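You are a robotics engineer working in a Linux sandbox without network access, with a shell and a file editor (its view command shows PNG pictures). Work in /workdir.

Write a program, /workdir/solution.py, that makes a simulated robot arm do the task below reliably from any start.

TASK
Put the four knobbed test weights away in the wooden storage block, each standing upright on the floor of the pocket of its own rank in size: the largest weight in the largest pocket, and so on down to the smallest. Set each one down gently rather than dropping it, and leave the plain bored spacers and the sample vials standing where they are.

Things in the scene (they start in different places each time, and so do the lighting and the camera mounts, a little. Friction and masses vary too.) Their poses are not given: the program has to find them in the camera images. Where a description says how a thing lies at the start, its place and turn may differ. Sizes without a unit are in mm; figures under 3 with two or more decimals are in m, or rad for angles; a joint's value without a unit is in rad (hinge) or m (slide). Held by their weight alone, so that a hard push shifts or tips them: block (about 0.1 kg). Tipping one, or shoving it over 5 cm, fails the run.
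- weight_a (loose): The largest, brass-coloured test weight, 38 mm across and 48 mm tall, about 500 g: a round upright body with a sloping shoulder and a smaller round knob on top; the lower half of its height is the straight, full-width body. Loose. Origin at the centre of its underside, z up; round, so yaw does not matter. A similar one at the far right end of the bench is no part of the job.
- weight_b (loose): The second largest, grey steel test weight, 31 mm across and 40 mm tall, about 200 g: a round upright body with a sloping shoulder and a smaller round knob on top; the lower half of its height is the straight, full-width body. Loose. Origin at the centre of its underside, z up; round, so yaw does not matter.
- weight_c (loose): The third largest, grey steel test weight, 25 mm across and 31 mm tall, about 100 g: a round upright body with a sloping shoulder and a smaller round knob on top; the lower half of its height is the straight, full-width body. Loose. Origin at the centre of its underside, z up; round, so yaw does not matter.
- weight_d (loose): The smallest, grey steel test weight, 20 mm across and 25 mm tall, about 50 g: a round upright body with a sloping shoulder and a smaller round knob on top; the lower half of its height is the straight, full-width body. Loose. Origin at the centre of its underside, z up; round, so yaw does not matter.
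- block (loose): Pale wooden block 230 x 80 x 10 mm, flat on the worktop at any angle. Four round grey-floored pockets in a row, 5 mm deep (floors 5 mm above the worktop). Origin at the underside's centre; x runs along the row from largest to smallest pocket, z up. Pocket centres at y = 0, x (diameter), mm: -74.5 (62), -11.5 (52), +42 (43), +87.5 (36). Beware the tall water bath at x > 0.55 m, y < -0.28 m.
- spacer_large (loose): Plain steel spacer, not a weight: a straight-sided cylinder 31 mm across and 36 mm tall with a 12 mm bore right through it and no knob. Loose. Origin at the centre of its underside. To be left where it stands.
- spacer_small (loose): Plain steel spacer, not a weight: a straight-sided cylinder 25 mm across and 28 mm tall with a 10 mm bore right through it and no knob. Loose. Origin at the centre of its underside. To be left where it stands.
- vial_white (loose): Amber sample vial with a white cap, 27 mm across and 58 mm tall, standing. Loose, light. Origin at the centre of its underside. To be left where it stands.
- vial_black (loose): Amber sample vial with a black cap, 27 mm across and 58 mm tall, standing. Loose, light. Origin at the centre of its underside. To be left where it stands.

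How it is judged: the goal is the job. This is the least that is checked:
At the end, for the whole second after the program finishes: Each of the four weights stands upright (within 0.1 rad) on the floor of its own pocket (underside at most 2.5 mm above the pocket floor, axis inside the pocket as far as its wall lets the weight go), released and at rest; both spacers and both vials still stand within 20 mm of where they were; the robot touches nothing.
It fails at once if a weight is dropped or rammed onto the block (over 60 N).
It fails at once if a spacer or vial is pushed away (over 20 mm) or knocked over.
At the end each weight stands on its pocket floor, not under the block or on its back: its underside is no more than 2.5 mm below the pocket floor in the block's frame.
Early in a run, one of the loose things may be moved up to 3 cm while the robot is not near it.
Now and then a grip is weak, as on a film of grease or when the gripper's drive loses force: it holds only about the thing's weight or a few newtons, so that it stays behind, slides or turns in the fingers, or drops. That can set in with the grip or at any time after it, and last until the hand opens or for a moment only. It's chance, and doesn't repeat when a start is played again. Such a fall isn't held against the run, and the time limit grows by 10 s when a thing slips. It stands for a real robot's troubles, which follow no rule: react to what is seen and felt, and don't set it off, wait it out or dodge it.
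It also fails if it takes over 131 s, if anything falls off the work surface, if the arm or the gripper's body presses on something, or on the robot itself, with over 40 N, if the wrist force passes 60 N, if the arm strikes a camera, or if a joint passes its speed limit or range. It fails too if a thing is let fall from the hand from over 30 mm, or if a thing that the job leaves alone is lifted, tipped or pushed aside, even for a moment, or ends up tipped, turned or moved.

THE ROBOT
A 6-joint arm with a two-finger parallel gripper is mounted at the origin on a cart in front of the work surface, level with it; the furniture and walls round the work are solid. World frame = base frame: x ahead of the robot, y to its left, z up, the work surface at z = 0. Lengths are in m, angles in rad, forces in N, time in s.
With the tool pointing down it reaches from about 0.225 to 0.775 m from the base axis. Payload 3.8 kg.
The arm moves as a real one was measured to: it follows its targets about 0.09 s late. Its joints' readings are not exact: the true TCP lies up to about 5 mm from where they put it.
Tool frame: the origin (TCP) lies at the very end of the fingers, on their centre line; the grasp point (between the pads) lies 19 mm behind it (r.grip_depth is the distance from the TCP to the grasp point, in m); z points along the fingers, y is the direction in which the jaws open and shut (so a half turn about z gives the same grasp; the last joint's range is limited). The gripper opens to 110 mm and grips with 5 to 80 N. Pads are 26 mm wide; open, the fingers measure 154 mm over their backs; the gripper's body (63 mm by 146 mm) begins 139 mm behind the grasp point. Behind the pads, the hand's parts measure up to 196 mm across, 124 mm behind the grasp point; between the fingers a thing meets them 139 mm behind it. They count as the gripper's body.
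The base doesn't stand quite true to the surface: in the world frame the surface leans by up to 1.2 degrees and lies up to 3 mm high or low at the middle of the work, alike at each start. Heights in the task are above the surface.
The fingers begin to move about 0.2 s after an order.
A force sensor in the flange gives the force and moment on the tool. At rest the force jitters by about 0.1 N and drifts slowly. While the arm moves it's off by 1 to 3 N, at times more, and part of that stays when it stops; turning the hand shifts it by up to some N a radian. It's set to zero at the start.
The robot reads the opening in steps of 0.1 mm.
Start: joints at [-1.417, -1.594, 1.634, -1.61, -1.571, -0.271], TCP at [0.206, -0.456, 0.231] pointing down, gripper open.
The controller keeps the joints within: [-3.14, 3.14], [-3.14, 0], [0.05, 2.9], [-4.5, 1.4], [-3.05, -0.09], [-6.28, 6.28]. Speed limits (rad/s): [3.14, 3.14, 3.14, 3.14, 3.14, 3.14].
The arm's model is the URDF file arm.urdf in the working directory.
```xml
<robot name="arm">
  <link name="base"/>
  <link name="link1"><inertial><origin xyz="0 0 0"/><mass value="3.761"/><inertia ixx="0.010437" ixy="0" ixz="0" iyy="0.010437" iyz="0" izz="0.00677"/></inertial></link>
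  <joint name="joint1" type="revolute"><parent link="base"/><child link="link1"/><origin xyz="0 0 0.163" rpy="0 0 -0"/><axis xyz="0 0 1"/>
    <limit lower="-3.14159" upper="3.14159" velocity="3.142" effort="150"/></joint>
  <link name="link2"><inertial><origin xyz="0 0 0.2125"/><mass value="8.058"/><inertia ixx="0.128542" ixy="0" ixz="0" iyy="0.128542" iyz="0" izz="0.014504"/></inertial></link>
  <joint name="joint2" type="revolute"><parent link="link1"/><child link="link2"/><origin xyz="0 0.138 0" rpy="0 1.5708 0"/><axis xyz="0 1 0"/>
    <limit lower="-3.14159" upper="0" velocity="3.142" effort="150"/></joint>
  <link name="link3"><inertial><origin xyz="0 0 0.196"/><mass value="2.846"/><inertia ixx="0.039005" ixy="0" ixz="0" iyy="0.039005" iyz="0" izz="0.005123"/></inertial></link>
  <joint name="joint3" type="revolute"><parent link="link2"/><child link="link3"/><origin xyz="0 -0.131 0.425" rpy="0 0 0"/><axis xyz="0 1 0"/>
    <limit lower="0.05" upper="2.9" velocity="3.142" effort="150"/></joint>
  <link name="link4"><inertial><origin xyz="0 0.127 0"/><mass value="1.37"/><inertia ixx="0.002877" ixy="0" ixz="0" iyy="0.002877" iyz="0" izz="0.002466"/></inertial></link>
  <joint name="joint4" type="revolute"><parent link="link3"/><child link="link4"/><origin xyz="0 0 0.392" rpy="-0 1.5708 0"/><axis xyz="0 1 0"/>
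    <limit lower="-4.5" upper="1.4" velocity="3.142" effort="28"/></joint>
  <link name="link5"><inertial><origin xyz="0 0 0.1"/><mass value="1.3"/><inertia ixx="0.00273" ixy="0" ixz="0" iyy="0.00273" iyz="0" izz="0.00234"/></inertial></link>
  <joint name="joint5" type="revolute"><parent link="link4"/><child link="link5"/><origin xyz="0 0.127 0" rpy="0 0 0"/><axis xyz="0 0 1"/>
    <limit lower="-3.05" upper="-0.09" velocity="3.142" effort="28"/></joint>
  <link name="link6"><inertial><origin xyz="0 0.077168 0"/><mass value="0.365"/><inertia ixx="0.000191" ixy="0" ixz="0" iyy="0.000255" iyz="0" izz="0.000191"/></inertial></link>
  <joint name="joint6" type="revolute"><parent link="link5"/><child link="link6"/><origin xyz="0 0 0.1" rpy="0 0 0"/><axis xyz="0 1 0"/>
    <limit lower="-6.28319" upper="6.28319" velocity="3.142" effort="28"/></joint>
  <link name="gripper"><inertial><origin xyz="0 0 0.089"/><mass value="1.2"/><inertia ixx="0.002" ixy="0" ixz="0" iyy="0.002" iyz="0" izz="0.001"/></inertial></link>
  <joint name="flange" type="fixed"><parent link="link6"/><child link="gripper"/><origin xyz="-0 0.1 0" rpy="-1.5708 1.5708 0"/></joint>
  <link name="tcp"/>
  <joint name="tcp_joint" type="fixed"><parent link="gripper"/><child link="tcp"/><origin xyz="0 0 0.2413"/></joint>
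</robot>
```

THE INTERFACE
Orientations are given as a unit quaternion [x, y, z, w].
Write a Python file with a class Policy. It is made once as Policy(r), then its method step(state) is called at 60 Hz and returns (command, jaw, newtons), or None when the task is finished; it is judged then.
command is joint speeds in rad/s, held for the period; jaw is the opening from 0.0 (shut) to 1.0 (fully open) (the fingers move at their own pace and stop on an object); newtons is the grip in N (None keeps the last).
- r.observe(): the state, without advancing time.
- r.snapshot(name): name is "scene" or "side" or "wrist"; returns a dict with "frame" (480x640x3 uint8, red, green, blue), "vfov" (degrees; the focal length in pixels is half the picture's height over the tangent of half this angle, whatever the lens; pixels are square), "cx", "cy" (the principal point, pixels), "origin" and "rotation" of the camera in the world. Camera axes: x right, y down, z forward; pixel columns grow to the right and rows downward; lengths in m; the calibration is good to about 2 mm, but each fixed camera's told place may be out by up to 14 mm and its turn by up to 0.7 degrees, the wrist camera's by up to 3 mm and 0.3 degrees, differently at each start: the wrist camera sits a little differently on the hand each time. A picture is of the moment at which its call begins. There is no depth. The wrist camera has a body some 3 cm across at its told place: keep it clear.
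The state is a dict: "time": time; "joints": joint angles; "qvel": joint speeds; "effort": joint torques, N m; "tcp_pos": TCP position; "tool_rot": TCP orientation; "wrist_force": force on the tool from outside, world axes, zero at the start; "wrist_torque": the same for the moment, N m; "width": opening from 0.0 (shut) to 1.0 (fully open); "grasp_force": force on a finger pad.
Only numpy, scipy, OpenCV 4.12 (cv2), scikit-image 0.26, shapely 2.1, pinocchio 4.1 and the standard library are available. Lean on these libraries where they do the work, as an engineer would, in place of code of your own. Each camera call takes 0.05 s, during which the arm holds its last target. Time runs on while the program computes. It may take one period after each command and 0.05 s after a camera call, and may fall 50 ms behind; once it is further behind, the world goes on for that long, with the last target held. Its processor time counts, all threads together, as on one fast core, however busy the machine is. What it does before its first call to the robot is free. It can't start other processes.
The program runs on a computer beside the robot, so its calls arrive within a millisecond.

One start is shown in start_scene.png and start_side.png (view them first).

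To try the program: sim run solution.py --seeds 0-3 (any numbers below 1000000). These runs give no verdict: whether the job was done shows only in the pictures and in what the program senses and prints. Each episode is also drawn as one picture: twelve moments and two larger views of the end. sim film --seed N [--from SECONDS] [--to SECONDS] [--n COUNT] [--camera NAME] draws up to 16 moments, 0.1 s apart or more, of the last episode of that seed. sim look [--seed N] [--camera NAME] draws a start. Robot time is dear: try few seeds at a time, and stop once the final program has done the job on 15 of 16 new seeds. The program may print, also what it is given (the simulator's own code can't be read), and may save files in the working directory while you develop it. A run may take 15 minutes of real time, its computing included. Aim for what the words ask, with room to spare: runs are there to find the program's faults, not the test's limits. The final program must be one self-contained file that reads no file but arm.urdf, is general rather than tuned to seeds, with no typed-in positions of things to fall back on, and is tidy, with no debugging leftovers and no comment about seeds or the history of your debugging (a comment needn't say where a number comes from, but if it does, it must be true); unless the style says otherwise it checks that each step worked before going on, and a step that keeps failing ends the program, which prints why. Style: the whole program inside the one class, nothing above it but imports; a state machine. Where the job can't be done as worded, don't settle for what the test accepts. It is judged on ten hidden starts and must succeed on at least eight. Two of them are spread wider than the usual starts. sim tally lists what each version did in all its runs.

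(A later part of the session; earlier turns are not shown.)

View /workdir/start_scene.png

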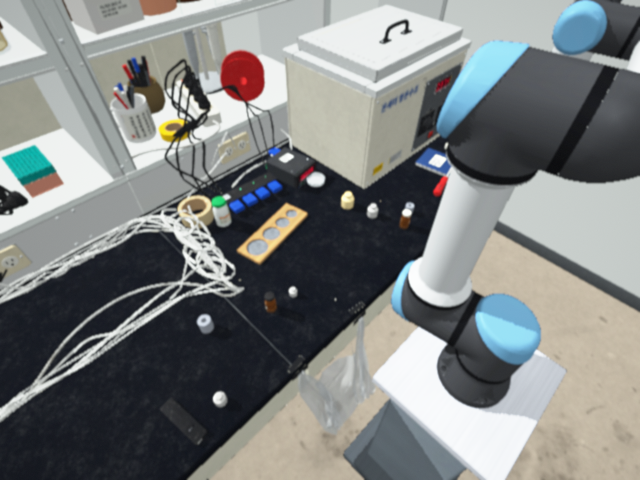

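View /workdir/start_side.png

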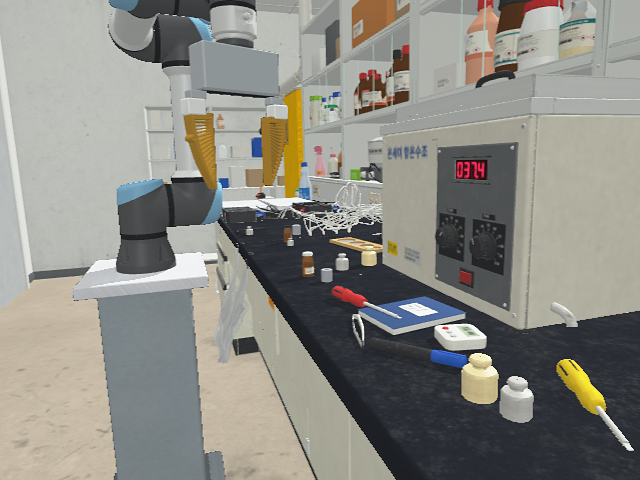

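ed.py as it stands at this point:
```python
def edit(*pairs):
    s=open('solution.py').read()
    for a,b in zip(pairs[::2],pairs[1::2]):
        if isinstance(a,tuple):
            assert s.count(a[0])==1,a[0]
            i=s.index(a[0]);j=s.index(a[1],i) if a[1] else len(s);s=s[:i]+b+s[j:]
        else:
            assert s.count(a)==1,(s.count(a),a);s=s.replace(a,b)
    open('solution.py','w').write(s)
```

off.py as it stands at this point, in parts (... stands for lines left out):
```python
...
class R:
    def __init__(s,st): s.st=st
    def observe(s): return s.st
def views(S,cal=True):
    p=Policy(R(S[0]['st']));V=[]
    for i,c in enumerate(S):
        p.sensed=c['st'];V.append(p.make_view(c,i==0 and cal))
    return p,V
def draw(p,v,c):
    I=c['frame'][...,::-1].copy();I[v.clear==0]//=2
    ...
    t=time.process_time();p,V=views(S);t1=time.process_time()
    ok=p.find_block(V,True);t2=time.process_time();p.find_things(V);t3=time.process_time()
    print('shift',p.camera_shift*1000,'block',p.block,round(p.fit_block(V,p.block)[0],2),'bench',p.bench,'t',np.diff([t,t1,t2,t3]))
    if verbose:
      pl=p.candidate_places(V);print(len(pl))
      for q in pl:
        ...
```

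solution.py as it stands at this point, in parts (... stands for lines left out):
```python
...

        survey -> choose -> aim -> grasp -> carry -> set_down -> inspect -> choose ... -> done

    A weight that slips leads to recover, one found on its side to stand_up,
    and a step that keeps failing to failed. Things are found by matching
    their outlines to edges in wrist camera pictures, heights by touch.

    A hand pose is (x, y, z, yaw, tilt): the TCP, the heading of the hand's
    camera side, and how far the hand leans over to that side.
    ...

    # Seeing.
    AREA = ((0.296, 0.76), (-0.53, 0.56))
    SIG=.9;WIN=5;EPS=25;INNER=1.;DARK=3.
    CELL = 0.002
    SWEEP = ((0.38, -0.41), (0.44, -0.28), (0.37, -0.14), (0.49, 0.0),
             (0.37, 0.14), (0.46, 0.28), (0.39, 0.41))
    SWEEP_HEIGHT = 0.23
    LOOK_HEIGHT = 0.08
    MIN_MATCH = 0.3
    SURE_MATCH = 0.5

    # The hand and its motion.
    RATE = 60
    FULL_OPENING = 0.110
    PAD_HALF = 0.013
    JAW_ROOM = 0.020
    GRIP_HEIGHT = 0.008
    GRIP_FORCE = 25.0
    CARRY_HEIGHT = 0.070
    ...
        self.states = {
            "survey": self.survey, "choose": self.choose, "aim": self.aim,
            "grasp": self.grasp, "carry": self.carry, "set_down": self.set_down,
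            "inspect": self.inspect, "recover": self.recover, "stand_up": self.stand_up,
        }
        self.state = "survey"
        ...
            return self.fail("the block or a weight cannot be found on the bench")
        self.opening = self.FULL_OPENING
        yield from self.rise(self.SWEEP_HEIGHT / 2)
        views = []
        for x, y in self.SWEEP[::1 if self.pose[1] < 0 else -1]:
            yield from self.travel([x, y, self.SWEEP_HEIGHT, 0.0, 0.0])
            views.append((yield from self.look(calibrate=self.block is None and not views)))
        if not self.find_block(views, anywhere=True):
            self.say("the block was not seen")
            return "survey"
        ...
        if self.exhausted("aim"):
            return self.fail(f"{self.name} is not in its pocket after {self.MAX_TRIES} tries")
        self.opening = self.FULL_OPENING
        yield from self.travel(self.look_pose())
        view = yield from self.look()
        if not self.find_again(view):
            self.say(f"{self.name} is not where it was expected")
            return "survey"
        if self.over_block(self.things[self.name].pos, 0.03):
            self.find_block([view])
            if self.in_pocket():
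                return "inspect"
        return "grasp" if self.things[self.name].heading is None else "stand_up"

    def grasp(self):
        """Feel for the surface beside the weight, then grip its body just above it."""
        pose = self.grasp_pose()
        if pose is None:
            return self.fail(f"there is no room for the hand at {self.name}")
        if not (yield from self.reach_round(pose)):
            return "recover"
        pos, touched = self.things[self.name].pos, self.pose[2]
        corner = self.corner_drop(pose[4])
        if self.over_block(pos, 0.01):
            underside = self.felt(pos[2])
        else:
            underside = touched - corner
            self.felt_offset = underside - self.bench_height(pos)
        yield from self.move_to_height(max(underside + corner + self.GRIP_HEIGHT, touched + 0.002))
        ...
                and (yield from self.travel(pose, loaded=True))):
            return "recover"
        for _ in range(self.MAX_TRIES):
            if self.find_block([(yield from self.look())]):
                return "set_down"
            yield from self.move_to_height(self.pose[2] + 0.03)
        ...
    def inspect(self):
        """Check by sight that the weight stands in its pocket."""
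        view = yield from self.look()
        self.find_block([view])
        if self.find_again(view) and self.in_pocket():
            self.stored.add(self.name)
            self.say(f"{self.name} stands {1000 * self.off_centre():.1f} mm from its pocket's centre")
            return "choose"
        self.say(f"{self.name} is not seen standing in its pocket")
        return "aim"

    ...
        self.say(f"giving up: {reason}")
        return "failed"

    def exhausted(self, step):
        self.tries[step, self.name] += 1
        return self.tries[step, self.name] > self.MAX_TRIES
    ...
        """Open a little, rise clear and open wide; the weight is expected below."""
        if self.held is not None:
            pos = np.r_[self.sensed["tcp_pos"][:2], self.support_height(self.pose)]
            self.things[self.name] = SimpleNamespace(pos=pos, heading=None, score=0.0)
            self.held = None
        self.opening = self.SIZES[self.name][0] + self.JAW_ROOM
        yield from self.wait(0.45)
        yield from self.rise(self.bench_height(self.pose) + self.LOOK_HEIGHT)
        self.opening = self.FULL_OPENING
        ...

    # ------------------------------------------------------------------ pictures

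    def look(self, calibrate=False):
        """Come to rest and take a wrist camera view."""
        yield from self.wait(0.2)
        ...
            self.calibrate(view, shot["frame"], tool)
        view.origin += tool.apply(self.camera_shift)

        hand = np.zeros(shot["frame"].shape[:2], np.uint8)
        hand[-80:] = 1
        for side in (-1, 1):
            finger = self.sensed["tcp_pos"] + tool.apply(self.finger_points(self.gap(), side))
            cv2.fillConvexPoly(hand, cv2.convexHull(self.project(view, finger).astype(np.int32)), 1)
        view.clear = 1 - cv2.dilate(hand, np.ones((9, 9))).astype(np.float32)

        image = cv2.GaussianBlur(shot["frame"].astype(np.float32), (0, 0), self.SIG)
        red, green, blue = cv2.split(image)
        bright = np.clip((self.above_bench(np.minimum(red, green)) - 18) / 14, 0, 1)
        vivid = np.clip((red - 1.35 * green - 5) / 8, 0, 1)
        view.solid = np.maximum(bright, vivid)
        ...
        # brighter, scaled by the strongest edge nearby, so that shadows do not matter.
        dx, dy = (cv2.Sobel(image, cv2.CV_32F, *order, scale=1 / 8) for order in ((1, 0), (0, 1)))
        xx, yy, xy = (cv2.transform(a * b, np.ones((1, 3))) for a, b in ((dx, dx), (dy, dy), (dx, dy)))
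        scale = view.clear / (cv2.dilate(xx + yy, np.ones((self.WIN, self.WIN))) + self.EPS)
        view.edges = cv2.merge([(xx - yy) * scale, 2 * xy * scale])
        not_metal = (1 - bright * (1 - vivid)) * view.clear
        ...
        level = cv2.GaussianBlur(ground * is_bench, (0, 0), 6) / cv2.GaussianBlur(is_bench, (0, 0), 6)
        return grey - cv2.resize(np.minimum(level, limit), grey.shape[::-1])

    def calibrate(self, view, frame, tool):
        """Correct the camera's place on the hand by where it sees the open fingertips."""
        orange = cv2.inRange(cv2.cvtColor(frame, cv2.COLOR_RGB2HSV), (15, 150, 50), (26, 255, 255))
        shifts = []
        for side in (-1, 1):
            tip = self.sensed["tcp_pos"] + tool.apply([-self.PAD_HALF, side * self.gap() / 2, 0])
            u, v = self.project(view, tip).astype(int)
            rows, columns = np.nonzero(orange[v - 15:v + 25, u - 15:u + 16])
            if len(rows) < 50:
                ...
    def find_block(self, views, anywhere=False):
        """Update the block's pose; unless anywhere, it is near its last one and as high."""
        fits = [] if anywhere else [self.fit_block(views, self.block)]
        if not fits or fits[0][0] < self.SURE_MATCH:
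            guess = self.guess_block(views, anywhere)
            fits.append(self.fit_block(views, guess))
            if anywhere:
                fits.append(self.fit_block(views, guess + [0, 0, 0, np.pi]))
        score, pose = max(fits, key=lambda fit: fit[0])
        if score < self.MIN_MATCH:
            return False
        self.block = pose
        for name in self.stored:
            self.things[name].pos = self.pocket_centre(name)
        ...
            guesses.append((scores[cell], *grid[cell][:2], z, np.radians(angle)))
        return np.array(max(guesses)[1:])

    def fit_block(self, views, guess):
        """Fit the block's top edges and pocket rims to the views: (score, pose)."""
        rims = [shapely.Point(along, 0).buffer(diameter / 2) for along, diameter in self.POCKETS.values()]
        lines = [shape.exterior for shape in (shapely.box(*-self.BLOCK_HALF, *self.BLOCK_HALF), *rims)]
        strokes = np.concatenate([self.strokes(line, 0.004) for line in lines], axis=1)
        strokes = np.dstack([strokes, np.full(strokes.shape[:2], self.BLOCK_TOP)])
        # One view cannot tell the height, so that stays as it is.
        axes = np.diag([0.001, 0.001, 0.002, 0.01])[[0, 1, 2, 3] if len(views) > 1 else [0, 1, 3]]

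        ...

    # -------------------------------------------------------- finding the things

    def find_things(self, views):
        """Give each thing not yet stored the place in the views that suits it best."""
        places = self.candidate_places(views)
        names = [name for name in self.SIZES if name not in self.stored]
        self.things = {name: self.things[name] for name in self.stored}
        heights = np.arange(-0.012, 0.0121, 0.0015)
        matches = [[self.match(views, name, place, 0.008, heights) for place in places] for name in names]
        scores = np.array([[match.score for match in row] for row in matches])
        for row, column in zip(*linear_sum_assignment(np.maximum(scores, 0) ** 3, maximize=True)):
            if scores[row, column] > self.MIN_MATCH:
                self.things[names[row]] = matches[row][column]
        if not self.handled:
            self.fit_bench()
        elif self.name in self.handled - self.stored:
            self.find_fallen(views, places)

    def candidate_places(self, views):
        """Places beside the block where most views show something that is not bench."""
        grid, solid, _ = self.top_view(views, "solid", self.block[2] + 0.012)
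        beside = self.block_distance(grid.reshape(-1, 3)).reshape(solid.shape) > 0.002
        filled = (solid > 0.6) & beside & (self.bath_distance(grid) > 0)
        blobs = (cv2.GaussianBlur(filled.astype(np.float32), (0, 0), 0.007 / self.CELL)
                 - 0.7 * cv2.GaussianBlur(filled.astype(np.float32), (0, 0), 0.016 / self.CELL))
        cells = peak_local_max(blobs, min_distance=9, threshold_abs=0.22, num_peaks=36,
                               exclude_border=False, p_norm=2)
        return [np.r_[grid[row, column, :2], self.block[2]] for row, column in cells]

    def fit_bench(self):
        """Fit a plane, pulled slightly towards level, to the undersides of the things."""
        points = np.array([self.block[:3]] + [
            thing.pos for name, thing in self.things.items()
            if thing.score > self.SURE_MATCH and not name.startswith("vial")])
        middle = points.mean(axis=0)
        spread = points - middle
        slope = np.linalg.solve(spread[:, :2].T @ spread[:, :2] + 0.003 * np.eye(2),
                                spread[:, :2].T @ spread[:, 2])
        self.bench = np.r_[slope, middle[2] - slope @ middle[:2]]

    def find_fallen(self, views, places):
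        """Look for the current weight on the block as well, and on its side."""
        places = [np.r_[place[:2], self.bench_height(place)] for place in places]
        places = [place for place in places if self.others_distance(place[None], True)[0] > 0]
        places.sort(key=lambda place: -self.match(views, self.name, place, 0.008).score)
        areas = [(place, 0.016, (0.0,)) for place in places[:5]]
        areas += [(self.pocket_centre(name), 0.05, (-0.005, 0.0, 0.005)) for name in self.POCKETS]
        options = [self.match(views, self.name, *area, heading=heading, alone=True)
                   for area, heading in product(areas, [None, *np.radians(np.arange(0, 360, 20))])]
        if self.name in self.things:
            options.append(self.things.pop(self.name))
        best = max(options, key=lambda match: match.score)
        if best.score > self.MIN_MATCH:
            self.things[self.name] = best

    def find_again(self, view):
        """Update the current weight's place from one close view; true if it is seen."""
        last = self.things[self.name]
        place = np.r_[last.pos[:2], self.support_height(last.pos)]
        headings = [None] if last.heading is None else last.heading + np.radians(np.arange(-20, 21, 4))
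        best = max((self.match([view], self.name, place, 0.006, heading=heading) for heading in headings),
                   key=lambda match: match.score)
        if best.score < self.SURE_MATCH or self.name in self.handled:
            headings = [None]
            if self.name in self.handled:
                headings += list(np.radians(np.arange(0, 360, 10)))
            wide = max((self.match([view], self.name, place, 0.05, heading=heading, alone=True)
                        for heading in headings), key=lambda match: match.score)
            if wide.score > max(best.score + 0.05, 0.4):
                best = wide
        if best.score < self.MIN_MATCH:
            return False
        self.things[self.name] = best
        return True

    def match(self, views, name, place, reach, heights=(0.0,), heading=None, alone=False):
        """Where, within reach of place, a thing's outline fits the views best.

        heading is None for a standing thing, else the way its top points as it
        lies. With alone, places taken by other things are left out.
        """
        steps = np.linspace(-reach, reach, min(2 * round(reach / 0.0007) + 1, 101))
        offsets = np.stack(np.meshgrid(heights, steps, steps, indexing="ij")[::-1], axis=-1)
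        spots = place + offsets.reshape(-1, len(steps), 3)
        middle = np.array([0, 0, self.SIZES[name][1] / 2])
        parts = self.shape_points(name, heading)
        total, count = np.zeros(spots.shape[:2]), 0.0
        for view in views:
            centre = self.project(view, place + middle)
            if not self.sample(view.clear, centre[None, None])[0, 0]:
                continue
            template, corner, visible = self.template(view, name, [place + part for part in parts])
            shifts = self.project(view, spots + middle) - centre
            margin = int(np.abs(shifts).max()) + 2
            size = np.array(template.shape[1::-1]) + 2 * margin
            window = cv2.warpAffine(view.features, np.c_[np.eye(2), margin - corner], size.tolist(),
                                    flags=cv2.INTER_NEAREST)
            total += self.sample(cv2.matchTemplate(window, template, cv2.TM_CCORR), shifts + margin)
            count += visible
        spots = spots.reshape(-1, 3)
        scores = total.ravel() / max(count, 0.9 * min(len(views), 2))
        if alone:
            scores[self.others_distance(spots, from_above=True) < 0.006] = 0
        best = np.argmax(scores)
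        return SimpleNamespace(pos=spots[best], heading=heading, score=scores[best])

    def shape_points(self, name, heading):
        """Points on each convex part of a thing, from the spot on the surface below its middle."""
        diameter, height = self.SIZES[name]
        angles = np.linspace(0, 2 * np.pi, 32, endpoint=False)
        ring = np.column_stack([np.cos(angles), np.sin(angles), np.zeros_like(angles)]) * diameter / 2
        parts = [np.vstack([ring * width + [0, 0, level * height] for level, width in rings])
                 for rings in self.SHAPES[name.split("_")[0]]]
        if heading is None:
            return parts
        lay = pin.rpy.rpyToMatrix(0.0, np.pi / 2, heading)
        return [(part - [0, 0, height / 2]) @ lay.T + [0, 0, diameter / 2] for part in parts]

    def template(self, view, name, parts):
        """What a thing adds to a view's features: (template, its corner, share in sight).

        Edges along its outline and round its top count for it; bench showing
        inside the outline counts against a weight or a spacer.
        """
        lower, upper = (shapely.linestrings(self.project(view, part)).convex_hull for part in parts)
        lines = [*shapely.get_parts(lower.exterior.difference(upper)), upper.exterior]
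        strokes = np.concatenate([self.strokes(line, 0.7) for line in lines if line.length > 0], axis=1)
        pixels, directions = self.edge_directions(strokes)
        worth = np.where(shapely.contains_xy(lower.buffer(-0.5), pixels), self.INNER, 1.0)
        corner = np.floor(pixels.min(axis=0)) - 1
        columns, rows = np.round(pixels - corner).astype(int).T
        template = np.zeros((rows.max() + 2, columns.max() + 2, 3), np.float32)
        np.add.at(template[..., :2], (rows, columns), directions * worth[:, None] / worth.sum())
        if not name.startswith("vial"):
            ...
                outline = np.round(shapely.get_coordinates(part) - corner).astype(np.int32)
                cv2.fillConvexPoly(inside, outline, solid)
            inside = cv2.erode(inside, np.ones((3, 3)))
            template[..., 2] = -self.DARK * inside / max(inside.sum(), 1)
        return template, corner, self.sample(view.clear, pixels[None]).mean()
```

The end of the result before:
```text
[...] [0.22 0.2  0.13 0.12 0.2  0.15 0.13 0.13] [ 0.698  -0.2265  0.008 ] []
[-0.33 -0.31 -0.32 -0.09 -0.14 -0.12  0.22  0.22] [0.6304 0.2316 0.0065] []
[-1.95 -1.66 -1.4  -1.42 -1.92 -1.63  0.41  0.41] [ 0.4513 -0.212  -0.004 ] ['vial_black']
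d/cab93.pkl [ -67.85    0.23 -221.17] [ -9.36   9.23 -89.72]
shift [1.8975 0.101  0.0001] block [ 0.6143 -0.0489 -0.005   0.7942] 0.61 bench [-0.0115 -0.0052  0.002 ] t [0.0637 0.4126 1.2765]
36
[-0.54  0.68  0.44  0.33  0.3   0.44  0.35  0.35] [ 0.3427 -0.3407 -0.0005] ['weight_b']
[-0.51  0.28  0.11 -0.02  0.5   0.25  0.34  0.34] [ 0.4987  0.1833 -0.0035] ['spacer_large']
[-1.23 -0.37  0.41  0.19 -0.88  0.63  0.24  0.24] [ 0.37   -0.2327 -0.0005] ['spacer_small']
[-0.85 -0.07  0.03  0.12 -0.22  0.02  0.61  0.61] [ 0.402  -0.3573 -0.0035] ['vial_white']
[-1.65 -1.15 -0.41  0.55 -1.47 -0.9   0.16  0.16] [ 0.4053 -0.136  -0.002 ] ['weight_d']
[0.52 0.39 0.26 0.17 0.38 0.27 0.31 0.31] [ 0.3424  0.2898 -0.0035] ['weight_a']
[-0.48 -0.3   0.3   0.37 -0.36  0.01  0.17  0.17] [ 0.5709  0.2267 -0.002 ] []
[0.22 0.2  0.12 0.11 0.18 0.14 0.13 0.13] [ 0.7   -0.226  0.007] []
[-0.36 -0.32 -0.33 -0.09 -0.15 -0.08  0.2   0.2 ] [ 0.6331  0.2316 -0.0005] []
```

```bash
cd /workdir; export OMP_NUM_THREADS=1; python3 - <<'E'
from ed import edit
edit("\n    SIG=.9;WIN=5;EPS=25;INNER=1.;DARK=3.","","self.SIG","0.7","(self.WIN, self.WIN))) + self.EPS","(3, 3))) + 25","self.INNER","0.5","-self.DARK","-3.0",
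("    SWEEP = ","    LOOK_HEIGHT"),'''    SWEEP = ((0.42, -0.36), (0.41, -0.24), (0.45, -0.12), (0.49, 0.0),
             (0.43, 0.12), (0.51, 0.24), (0.42, 0.36), (0.48, 0.48))
    SWEEP_HEIGHT = 0.22
''',
"    MIN_MATCH = 0.3\n    SURE_MATCH = 0.5\n",'''    SURE_MATCH = 0.40   # a thing in plain sight
    FAIR_MATCH = 0.22   # enough on edges alone
    FAINT_MATCH = 0.08  # enough where bench showing through would speak against it
''',
'''    A weight that slips leads to recover, one found on its side to stand_up,
    and a step that keeps failing to failed. Things are found by matching
    their outlines to edges in wrist camera pictures, heights by touch.
''','''    A weight that is not plainly seen leads to search, one that slips to
    recover, one found on its side to stand_up, and a step that keeps failing
    to failed. Things are found by matching their outlines to edges in wrist
    camera pictures, heights by touch.
''',
'''"inspect": self.inspect, "recover": self.recover, "stand_up": self.stand_up,''',
'''"inspect": self.inspect, "search": self.search, "recover": self.recover,
            "stand_up": self.stand_up,''',
("        views = []\n        for x, y in self.SWEEP","        if not self.find_block(views, anywhere"),
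'''        shots = []
        for x, y in self.SWEEP[::1 if self.pose[1] < 0 else -1]:
            yield from self.travel([x, y, self.SWEEP_HEIGHT, self.nearest_yaw(-np.pi / 2, (x, y)), 0])
            shots.append((yield from self.shoot()))
        self.calibrate(shots)
        views = [self.make_view(shot) for shot in shots]
''',
("        yield from self.travel(self.look_pose())","    def grasp(self)"),
'''        yield from self.travel(self.look_pose())
        view = yield from self.look()
        if not self.find_again(view):
            return "search"
        return self.after_sighting()

    def search(self):
        """Look from several sides for a weight that is half hidden or has fallen."""
        self.say(f"{self.name} is not plainly seen: looking from several sides")
        centre = self.things.pop(self.name).pos
        views = [(yield from self.look())]
        for dx, dy in ((0, 0.11), (0.07, 0.04), (0, -0.05), (-0.08, 0.04)):
            x, y = centre[:2] + [dx, dy]
            x = np.clip(x, 0.33, 0.66 if y > self.BATH_CORNER[1] + 0.11 else self.BATH_CORNER[0] - 0.12)
            yield from self.travel([x, y, self.LOOK_HEIGHT + 0.01, self.nearest_yaw(-np.pi / 2, (x, y)), 0])
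            views.append((yield from self.look()))
        self.things = {name: thing for name, thing in self.things.items()
                       if name in self.stored or thing.score > self.SURE_MATCH
                       or np.abs(thing.pos - centre).max() > 0.07}
        places = [centre + [dx, dy, 0] for dx, dy in product((-0.05, 0, 0.05), repeat=2)]
        self.assign_on_surface(views, places)
        return self.after_sighting() if self.name in self.things else "survey"

''',
("        self.find_block([view])\n        if self.find_again(view) and","            self.stored.add"),
'''        self.things[self.name] = self.match([view], self.name, self.things[self.name].pos, 0.008)
        if self.things[self.name].score > self.FAIR_MATCH and self.in_pocket():
''',
'''            self.stored.add(self.name)
            self.say(f"{self.name} stands {1000 * self.off_centre():.1f} mm from its pocket's centre")
            return "choose"
''','''            return self.after_sighting()
''',
"    def exhausted(self",'''    def after_sighting(self):
        """The state that follows from how the current weight was just seen."""
        if self.in_pocket():
            self.stored.add(self.name)
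            self.say(f"{self.name} stands {1000 * self.off_centre():.1f} mm from its pocket's centre")
            return "choose"
        return "grasp" if self.things[self.name].heading is None else "stand_up"

    def exhausted(self''',
"            if self.find_block([(yield from self.look())]):","            if (yield from self.look()).shows_block:",
("    def look(self","        hand = np.zeros"),
'''    def shoot(self):
        """Come to rest and take a wrist camera picture, along with the hand's state."""
        yield from self.wait(0.2)
        return dict(self.robot.snapshot("wrist"), gap=self.gap(), tcp=np.array(self.sensed["tcp_pos"]),
                    tool=Rotation.from_quat(self.sensed["tool_rot"]))

    def look(self):
        """Take a view; near the block, bring the block's pose up to date from it."""
        view = self.make_view((yield from self.shoot()))
        view.shows_block = self.over_block(self.pose, 0.05) and self.find_block([view])
        self.erase_block(view)
        return view

    @staticmethod
    def camera(shot):
        focal = shot["frame"].shape[0] / 2 / np.tan(np.radians(shot["vfov"]) / 2)
        lens = np.array([[focal, 0, shot["cx"]], [0, focal, shot["cy"]], [0, 0, 1]])
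        return SimpleNamespace(origin=np.array(shot["origin"]),
                               matrix=lens @ Rotation.from_quat(shot["rotation"]).as_matrix().T)

    def make_view(self, shot):
        """A picture's camera model and the maps that things are matched against."""
        view = self.camera(shot)
        view.origin += shot["tool"].apply(self.camera_shift)

''',
'''self.sensed["tcp_pos"] + tool.apply(self.finger_points(self.gap(), side))''','''shot["tcp"] + shot["tool"].apply(self.finger_points(shot["gap"], side))''',
"        bright = np.clip((self.above_bench(np.minimum(red, green))","        view.grey = np.minimum(red, green)\n        bright = np.clip((self.above_bench(view.grey)",
("    def calibrate(self","            u, v = self.project"),
'''    def calibrate(self, shots):
        """Correct the camera's place on the hand by where it sees the open fingertips."""
        shot = shots[-1]
        view, tool = self.camera(shot), shot["tool"]
        warmth = [cv2.subtract(each["frame"][..., 0], each["frame"][..., 2]) for each in shots]
        orange = np.mean(np.array(warmth) > 30, axis=0) > 0.8
        shifts = []
        for side in (-1, 1):
            tip = shot["tcp"] + tool.apply([-self.TIP_HALF, side * shot["gap"] / 2, 0])
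''',
"    PAD_HALF = 0.013\n","    PAD_HALF = 0.013\n    TIP_HALF = 0.012\n",
"        if not fits or fits[0][0] < self.SURE_MATCH:","        if not fits or fits[0][0] < 0.55:",
"        if score < self.MIN_MATCH:\n            return False\n        self.block","        if score < 0.3:\n            return False\n        self.block",
("    def fit_block(self","        # One view cannot"),
'''    def block_strokes(self):
        """The block's top edges and pocket rims as short strokes, in its own frame."""
        rims = [shapely.Point(along, 0).buffer(diameter / 2) for along, diameter in self.POCKETS.values()]
        lines = [shape.exterior for shape in (shapely.box(*-self.BLOCK_HALF, *self.BLOCK_HALF), *rims)]
        strokes = np.concatenate([self.strokes(line, 0.004) for line in lines], axis=1)
        return np.dstack([strokes, np.full(strokes.shape[:2], self.BLOCK_TOP)])

    def erase_block(self, view):
        """Take the block's edges out of a view's features, lest a rim pass for a weight."""
        points = self.block[:3] + self.turned(self.block_strokes()[0], self.block[3])
        keep = np.ones(view.clear.shape, np.float32)
        for pixel in self.project(view, points).astype(int):
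            cv2.circle(keep, pixel.tolist(), 5, 0.3, -1)
        view.features[..., :2] *= keep[..., None]

    def fit_block(self, views, guess):
        """Fit the block's top edges and pocket rims to the views: (score, pose)."""
        strokes = self.block_strokes()
''',
("    def find_things(self","    def fit_bench"),
'''    def find_things(self, views):
        """Place the things not yet stored: first those in plain sight, then the rest."""
        for view in views:
            self.erase_block(view)
        places = self.candidate_places(views)
        self.things = {name: self.things[name] for name in self.stored}
        self.assign(views, places, 0.008, 0.012, self.SURE_MATCH)
        if not self.handled:
            self.fit_bench()
        if self.handled - set(self.things):
            places += [self.block[:3] + self.turned([x, y, 0], self.block[3])
                       for x, y in product(np.linspace(-0.09, 0.09, 5), (-0.02, 0.02))]
        self.assign_on_surface(views, places)

    def assign_on_surface(self, views, places):
        places = [np.r_[place[:2], self.support_height(place)] for place in places]
        self.assign(views, places, 0.026, 0.0045, self.FAINT_MATCH)

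    def assign(self, views, places, reach, height_reach, least):
        """Give each missing thing its best match near the places, no two in one spot."""
        heights = np.arange(-height_reach, height_reach + 1e-6, 0.0015)
        options = [self.match(views, name, place, reach, heights, heading)
                   for name in self.SIZES if name not in self.things
                   for place, heading in product(places, self.headings(name, 20))]

        def claim(option):
            """A small outline also fits inside a larger thing, so the larger go first."""
            return option.score + 8 * self.SIZES[option.name][0] * self.is_metal(option.name)

        for option in sorted(options, key=claim, reverse=True):
            on_block = self.over_block(option.pos)
            needed = least if self.is_metal(option.name) and not on_block else max(least, self.FAIR_MATCH)
            if (option.name not in self.things and option.score > needed
                    and (option.name in self.handled or not on_block)
                    and not self.taken(option.pos[None], option.name)[0]):
                self.things[option.name] = option

    @staticmethod
    def is_metal(name):
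        return not name.startswith("vial")

    def headings(self, name, step):
        """The ways a thing may be: standing or, once it has been in the hand, lying."""
        return [None, *np.radians(np.arange(0, 360, step))] if name in self.handled else [None]

    def taken(self, spots, name):
        """Which spots are too close to some other thing for this one to be there."""
        result = np.zeros(len(spots), bool)
        for other, thing in self.things.items():
            if other != name:
                apart = 0.4 * (self.SIZES[name][0] + self.SIZES[other][0])
                result |= np.hypot(spots[:, 0] - thing.pos[0], spots[:, 1] - thing.pos[1]) < apart
        return result

    def candidate_places(self, views):
        """Places beside the block where the views show something small that is not bench."""
        grid, solid, _ = self.top_view(views, "solid", self.block[2] + 0.015)
        disc = cv2.getStructuringElement(cv2.MORPH_ELLIPSE, (23, 23))
        too_large = cv2.morphologyEx((solid > 0.97).astype(np.uint8), cv2.MORPH_OPEN, disc)
        solid *= self.block_distance(grid.reshape(-1, 3)).reshape(solid.shape) > 0.004
        solid *= (self.bath_distance(grid) > 0) & (cv2.dilate(too_large, np.ones((9, 9))) == 0)
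        blobs = (cv2.GaussianBlur(solid, (0, 0), 0.008 / self.CELL)
                 - 0.5 * cv2.GaussianBlur(solid, (0, 0), 0.02 / self.CELL))
        cells = peak_local_max(blobs, min_distance=8, threshold_abs=0.18, num_peaks=40,
                               exclude_border=3, p_norm=2)
        return [np.r_[grid[row, column, :2], self.block[2]] for row, column in cells]

''',
("        points = np.array([self.block[:3]] + [","        middle = points"),
'''        points = np.array([self.block[:3]] + [
            thing.pos for name, thing in self.things.items() if self.is_metal(name)])
''',
("    def find_fallen(self","    def shape_points"),
'''    def find_again(self, view):
        """Update the current weight from one close view; true if it is plainly seen."""
        last = self.things[self.name].pos
        place = np.r_[last[:2], self.support_height(last)]
        best = self.match([view], self.name, place, 0.006)
        if best.score < self.SURE_MATCH or self.name in self.handled:
            best = max((self.match([view], self.name, place, 0.04, heading=heading)
                        for heading in self.headings(self.name, 10)), key=lambda match: match.score)
            place = np.r_[best.pos[:2], self.support_height(best.pos)]
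            best = self.match([view], self.name, place, 0.006, heading=best.heading)
        if best.score < self.SURE_MATCH:
            return False
        self.things[self.name] = best
        self.follow_neighbours(view)
        return True

    def follow_neighbours(self, view):
        """Notice if a thing near the current weight has been moved."""
        for name, thing in self.things.items():
            if (name == self.name or name in self.handled
                    or np.linalg.norm(thing.pos - self.things[self.name].pos) > 0.12):
                continue
            stayed, moved = (self.match([view], name, thing.pos, reach) for reach in (0.004, 0.034))
            if moved.score > max(self.SURE_MATCH, stayed.score + 0.15):
                self.things[name] = moved

    def match(self, views, name, place, reach, heights=(0.0,), heading=None):
        """The free spot within reach of place where a thing's outline fits the views best.

        heading is None for a standing thing, else the way its top points as it lies.
        """
        steps = np.linspace(-reach, reach, 2 * round(reach / 0.0008) + 1)
        offsets = np.stack(np.meshgrid(heights, steps, steps, indexing="ij")[::-1], axis=-1)
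        spots = place + offsets.reshape(-1, len(steps), 3)
        middle = np.array([0, 0, self.SIZES[name][1] / 2])
        parts = [place + part for part in self.shape_points(name, heading)]
        enough = 0.85 * min(len(views), 2)
        views = [view for view in views
                 if self.sample(view.clear, self.project(view, place + middle)[None, None]).all()]
        fits, shares = np.zeros((len(views), spots.size // 3)), np.zeros(len(views))
        for index, view in enumerate(views):
            template, corner, shares[index] = self.template(view, name, parts)
            shifts = self.project(view, spots + middle) - self.project(view, place + middle)
            margin = int(np.abs(shifts).max()) + 2
            size = np.array(template.shape[1::-1]) + 2 * margin
            window = cv2.warpAffine(view.features, np.c_[np.eye(2), margin - corner], size.tolist(),
                                    flags=cv2.INTER_NEAREST)
            fit = cv2.matchTemplate(window, template, cv2.TM_CCORR)
            fits[index] = self.sample(fit, shifts + margin).ravel()
        scores = fits.sum(axis=0) / max(shares.sum(), enough)
        # A thing moved between two views shows plainly in the first or in the last ones only.
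        if len(views) > 2 and scores.max() < self.SURE_MATCH:
            for some in (slice(None, 2), slice(-2, None)):
                partial = fits[some].sum(axis=0) / max(shares[some].sum(), enough) - 0.05
                if partial.max() > self.SURE_MATCH:
                    scores = partial
        ranking = np.argsort(-scores)[:scores.size // 4]
        spots, scores = spots.reshape(-1, 3)[ranking], scores[ranking]
        scores[self.taken(spots, name)] = -1
        pos, score = spots[np.argmax(scores)], scores.max()
        if name in self.POCKETS and heading is None and score > 0:
            score -= max(self.hollowness(views, name, pos) - 0.1, 0)
        return SimpleNamespace(name=name, pos=pos, heading=heading, score=score)

    def hollowness(self, views, name, pos):
        """How much darker the middle of a thing's top is than the rest: a sign of a bore."""
        diameter, height = self.SIZES[name]
        rings = np.array([pos + [0, 0, height] + self.ring(share * diameter) for share in (0.08, 0.28)])
        greys = [self.sample(view.grey, self.project(view, rings)) + 1 for view in views]
        return np.median([1 - np.median(inner) / np.percentile(outer, 35) for inner, outer in greys])

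    @staticmethod
    def ring(radius):
        angles = np.linspace(0, 2 * np.pi, 32, endpoint=False)
        return radius * np.column_stack([np.cos(angles), np.sin(angles), np.zeros_like(angles)])

''',
'''        angles = np.linspace(0, 2 * np.pi, 32, endpoint=False)
        ring = np.column_stack([np.cos(angles), np.sin(angles), np.zeros_like(angles)]) * diameter / 2
''','''        ring = self.ring(diameter / 2)
''',
"SimpleNamespace(pos=pos, heading=None, score=0.0)","SimpleNamespace(name=self.name, pos=pos, heading=None, score=0.0)")
s=open('off.py').read()
s=s[:s.index('def views')]+'''def views(S,cal=True):
    p=Policy(R(S[0]['st']))
    for c in S: c.update(gap=c['st']['width']*.11,tcp=c['st']['tcp_pos'],tool=Ro.from_quat(c['st']['tool_rot']))
    p.calibrate(S[:8]);return p,[p.make_view(c) for c in S]
'''+s[s.index('def draw'):s.index('    if verbose')]+'''    print('  ',len(p.candidate_places(V)),[(n[0]+n.split('_')[1][0],round(float(t.score),2),round(float(p.hollowness([v for v in V if p.sample(v.clear,p.project(v,t.pos)[None,None]).all()],n,t.pos)),2),(t.pos*1000).round().astype(int).tolist()) for n,t in sorted(p.things.items())])
    return p,V
def top(p,V,S):
    ch=[]
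    for k in (2,1,0):
        for v,c in zip(V,S): v.k=c['frame'][...,k].astype('f4')
        ch.append(p.top_view(V,'k',.015)[1])
    I=cv2.resize(np.dstack(ch).astype('u1'),None,fx=1.6,fy=1.6)
    px=lambda q:(int((q[1]-p.AREA[1][0])*800),int((q[0]-p.AREA[0][0])*800))
    for q in p.candidate_places(V): cv2.circle(I,px(q),2,(255,0,255),-1)
    for n,t in p.things.items():
        cv2.circle(I,px(t.pos),int(p.SIZES[n][0]*400)+3,(0,0,255));cv2.putText(I,n[0]+n.split('_')[1][0]+'%.2f'%t.score,px(t.pos+.015),0,.45,(0,255,0))
    return I
if __name__=='__main__':
    T=[]
    for f in sys.argv[1:]:
        S,L=pickle.load(open(f,'rb'));S=S[:8];print(f,end=' ');p,V=survey(S);T.append(top(p,V,S));cv2.putText(T[-1],f,(5,360),0,.6,(0,255,255))
    T+=[T[0]*0]*(len(T)%2);cv2.imwrite('m.png',np.vstack([np.hstack(T[i:i+2]) for i in range(0,len(T),2)]))
'''
open('off.py','w').write(s)
E
python3 off.py d/cab* d/sv*
```

View /workdir/m.png

```text
d/cab32.pkl shift [ 0.8002 -0.9192  0.0001] block [ 0.4708 -0.0015 -0.0007  0.084 ] 0.62 bench [-0.0158 -0.0051  0.007 ] t [0.1033 0.3834 1.3715]
   31 [('sl', 0.47, 0.47, [337, -191, 2]), ('ss', 0.51, 0.64, [324, -302, 4]), ('vb', 0.41, -0.0, [378, 204, -1]), ('vw', 0.42, 0.0, [423, -344, 7]), ('wa', 0.51, -0.05, [419, -131, 1]), ('wb', 0.49, -0.1, [505, 337, -4]), ('wc', 0.47, -0.19, [470, 287, -1]), ('wd', 0.2, -0.21, [564, 268, -2])]
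d/cab41.pkl shift [ 1.59   -0.4223 -0.0001] block [ 0.5265  0.0198 -0.0005  3.2532] 0.63 bench [-0.0038 -0.006   0.002 ] t [0.1543 0.3989 1.139 ]
   28 [('sl', 0.67, 0.51, [423, -300, 2]), ('ss', 0.63, 0.22, [373, 196, -1]), ('vb', 0.41, -0.02, [422, 324, -4]), ('vw', 0.54, 0.0, [337, -248, 2]), ('wa', 0.6, -0.04, [541, 125, -1]), ('wb', 0.17, -0.06, [626, 224, -3]), ('wc', 0.61, -0.03, [376, -333, 2]), ('wd', 0.48, -0.19, [576, -188, 1])]
d/cab49.pkl shift [ 2.1132  0.3453 -0.0004] block [ 0.4455  0.1328 -0.0013  1.9812] 0.65 bench [-0.0101 -0.0054  0.0036] t [0.0604 0.3685 1.338 ]
   28 [('sl', 0.7, 0.36, [472, -319, -1]), ('ss', 0.44, 0.58, [361, 271, -3]), ('vb', 0.3, -0.06, [356, 328, -2]), ('vw', 0.54, 0.0, [443, -257, 0]), ('wa', 0.64, -0.01, [330, -276, 2]), ('wb', 0.62, -0.06, [406, -342, 3]), ('wc', 0.61, -0.15, [422, 314, -1]), ('wd', 0.18, -0.0, [565, 297, -4])]
d/cab66.pkl shift [ 1.5865 -3.2261  0.0006] block [ 0.5897 -0.0772 -0.0014  1.9846] 0.61 bench [ 0.0028 -0.0055 -0.0041] t [0.0554 0.3524 1.2972]
   28 [('sl', 0.52, 0.61, [489, 338, -6]), ('ss', 0.48, 0.59, [398, 222, -4]), ('vb', 0.38, -0.02, [495, -223, -1]), ('vw', 0.49, 0.0, [504, -286, -1]), ('wa', 0.63, -0.04, [351, -255, -1]), ('wb', 0.26, -0.01, [587, 232, -4]), ('wc', 0.63, -0.11, [440, -380, -1]), ('wd', 0.53, -0.22, [442, 263, -3])]
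d/cab89.pkl shift [-2.0995 -0.6711  0.0005] block [ 0.5802  0.0049 -0.0019  4.4744] 0.62 bench [-0.0026 -0.0131  0.0007] t [0.0555 0.3603 1.3984]
   27 [('sl', 0.56, 0.55, [390, 199, -2]), ('ss', 0.63, 0.54, [342, -265, 3]), ('vb', 0.4, -0.02, [429, 309, -3]), ('vw', 0.59, 0.0, [344, -347, 3]), ('wa', 0.65, -0.03, [401, -330, 4]), ('wb', 0.63, -0.2, [387, 307, -5]), ('wc', 0.22, -0.17, [566, 252, -4]), ('wd', 0.56, -0.03, [513, -147, 3])]
d/cab92.pkl shift [ 2.8968 -0.1535 -0.0004] block [ 0.525  0.004 -0.004  0.154] 0.64 bench [-0.0133 -0.0067  0.0033] t [0.0565 0.3628 1.5393]
   30 [('sl', 0.66, 0.46, [496, -307, -1]), ('ss', 0.32, 0.53, [550, 242, -4]), ('vb', 0.38, -0.02, [452, -211, -4]), ('vw', 0.53, -0.0, [378, -242, -1]), ('wa', 0.6, -0.19, [461, 215, -4]), ('wb', 0.6, -0.16, [427, 387, -6]), ('wc', 0.56, -0.09, [443, -269, -1]), ('wd', 0.55, -0.22, [382, 203, -3])]
d/cab93.pkl shift [ 3.1597  0.3432 -0.0005] block [ 0.6144 -0.0476 -0.0048  0.7949] 0.61 bench [-0.0079 -0.0067  0.0008] t [0.0665 0.369  1.4205]
   29 [('sl', 0.5, 0.55, [499, 185, -3]), ('ss', 0.62, 0.47, [371, -232, 0]), ('vb', 0.35, -0.02, [426, 351, -9]), ('vw', 0.57, 0.0, [402, -356, -5]), ('wa', 0.54, -0.04, [342, 291, -5]), ('wb', 0.67, -0.14, [343, -339, 0]), ('wc', 0.31, -0.11, [569, 229, -5]), ('wd', 0.57, -0.12, [406, -134, 0])]
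d/sv_16624477.pkl shift [-0.7802  0.1051 -0.    ] block [ 0.5253  0.0352 -0.0039  4.923 ] 0.46 bench [-0.0202 -0.0059  0.0068] t [0.0387 0.304  0.768 ]
   17 [('sl', 0.26, 0.42, [519, 251, -4]), ('ss', 0.58, 0.71, [406, 333, -4]), ('vb', 0.25, -0.01, [341, -317, 5]), ('vw', 0.54, 0.0, [330, -249, -2]), ('wa', 0.48, -0.16, [450, 223, -4]), ('wb', 0.51, -0.29, [541, -224, -4]), ('wc', 0.63, -0.17, [387, -393, 2]), ('wd', 0.56, -0.24, [522, 396, -5])]
d/sv_16624501.pkl shift [-0.7785 -0.1747 -0.    ] block [ 0.4903 -0.1021 -0.0003  4.4491] 0.56 bench [ 0.      0.     -0.0003] t [0.0457 0.2937 0.8314]
   17 [('sl', 0.27, 0.47, [528, 270, -2]), ('ss', 0.53, 0.49, [424, 200, 0]), ('vb', 0.39, -0.03, [492, 364, 0]), ('vw', 0.51, -0.02, [426, 327, -3]), ('wa', 0.71, -0.18, [466, -424, 0]), ('wb', 0.69, -0.17, [374, -246, 0]), ('wc', 0.58, -0.24, [562, -206, 0]), ('wd', 0.59, -0.08, [465, -273, 0])]
d/sv_16624561.pkl shift [ 0.0123 -2.4563  0.    ] block [ 0.4927 -0.0088 -0.0025  4.0186] 0.59 bench [-0.005  -0.0051  0.0006] t [0.0326 0.2686 0.7032]
   18 [('sl', 0.66, 0.38, [370, -349, 0]), ('ss', 0.56, 0.54, [483, -278, -1]), ('vb', 0.38, -0.02, [500, -200, -2]), ('vw', 0.59, 0.0, [477, 358, -6]), ('wa', 0.64, -0.09, [420, -168, 0]), ('wb', 0.59, -0.18, [387, 173, -3]), ('wc', 0.52, -0.31, [562, 143, -3]), ('wd', 0.61, -0.27, [479, 423, -4])]
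```

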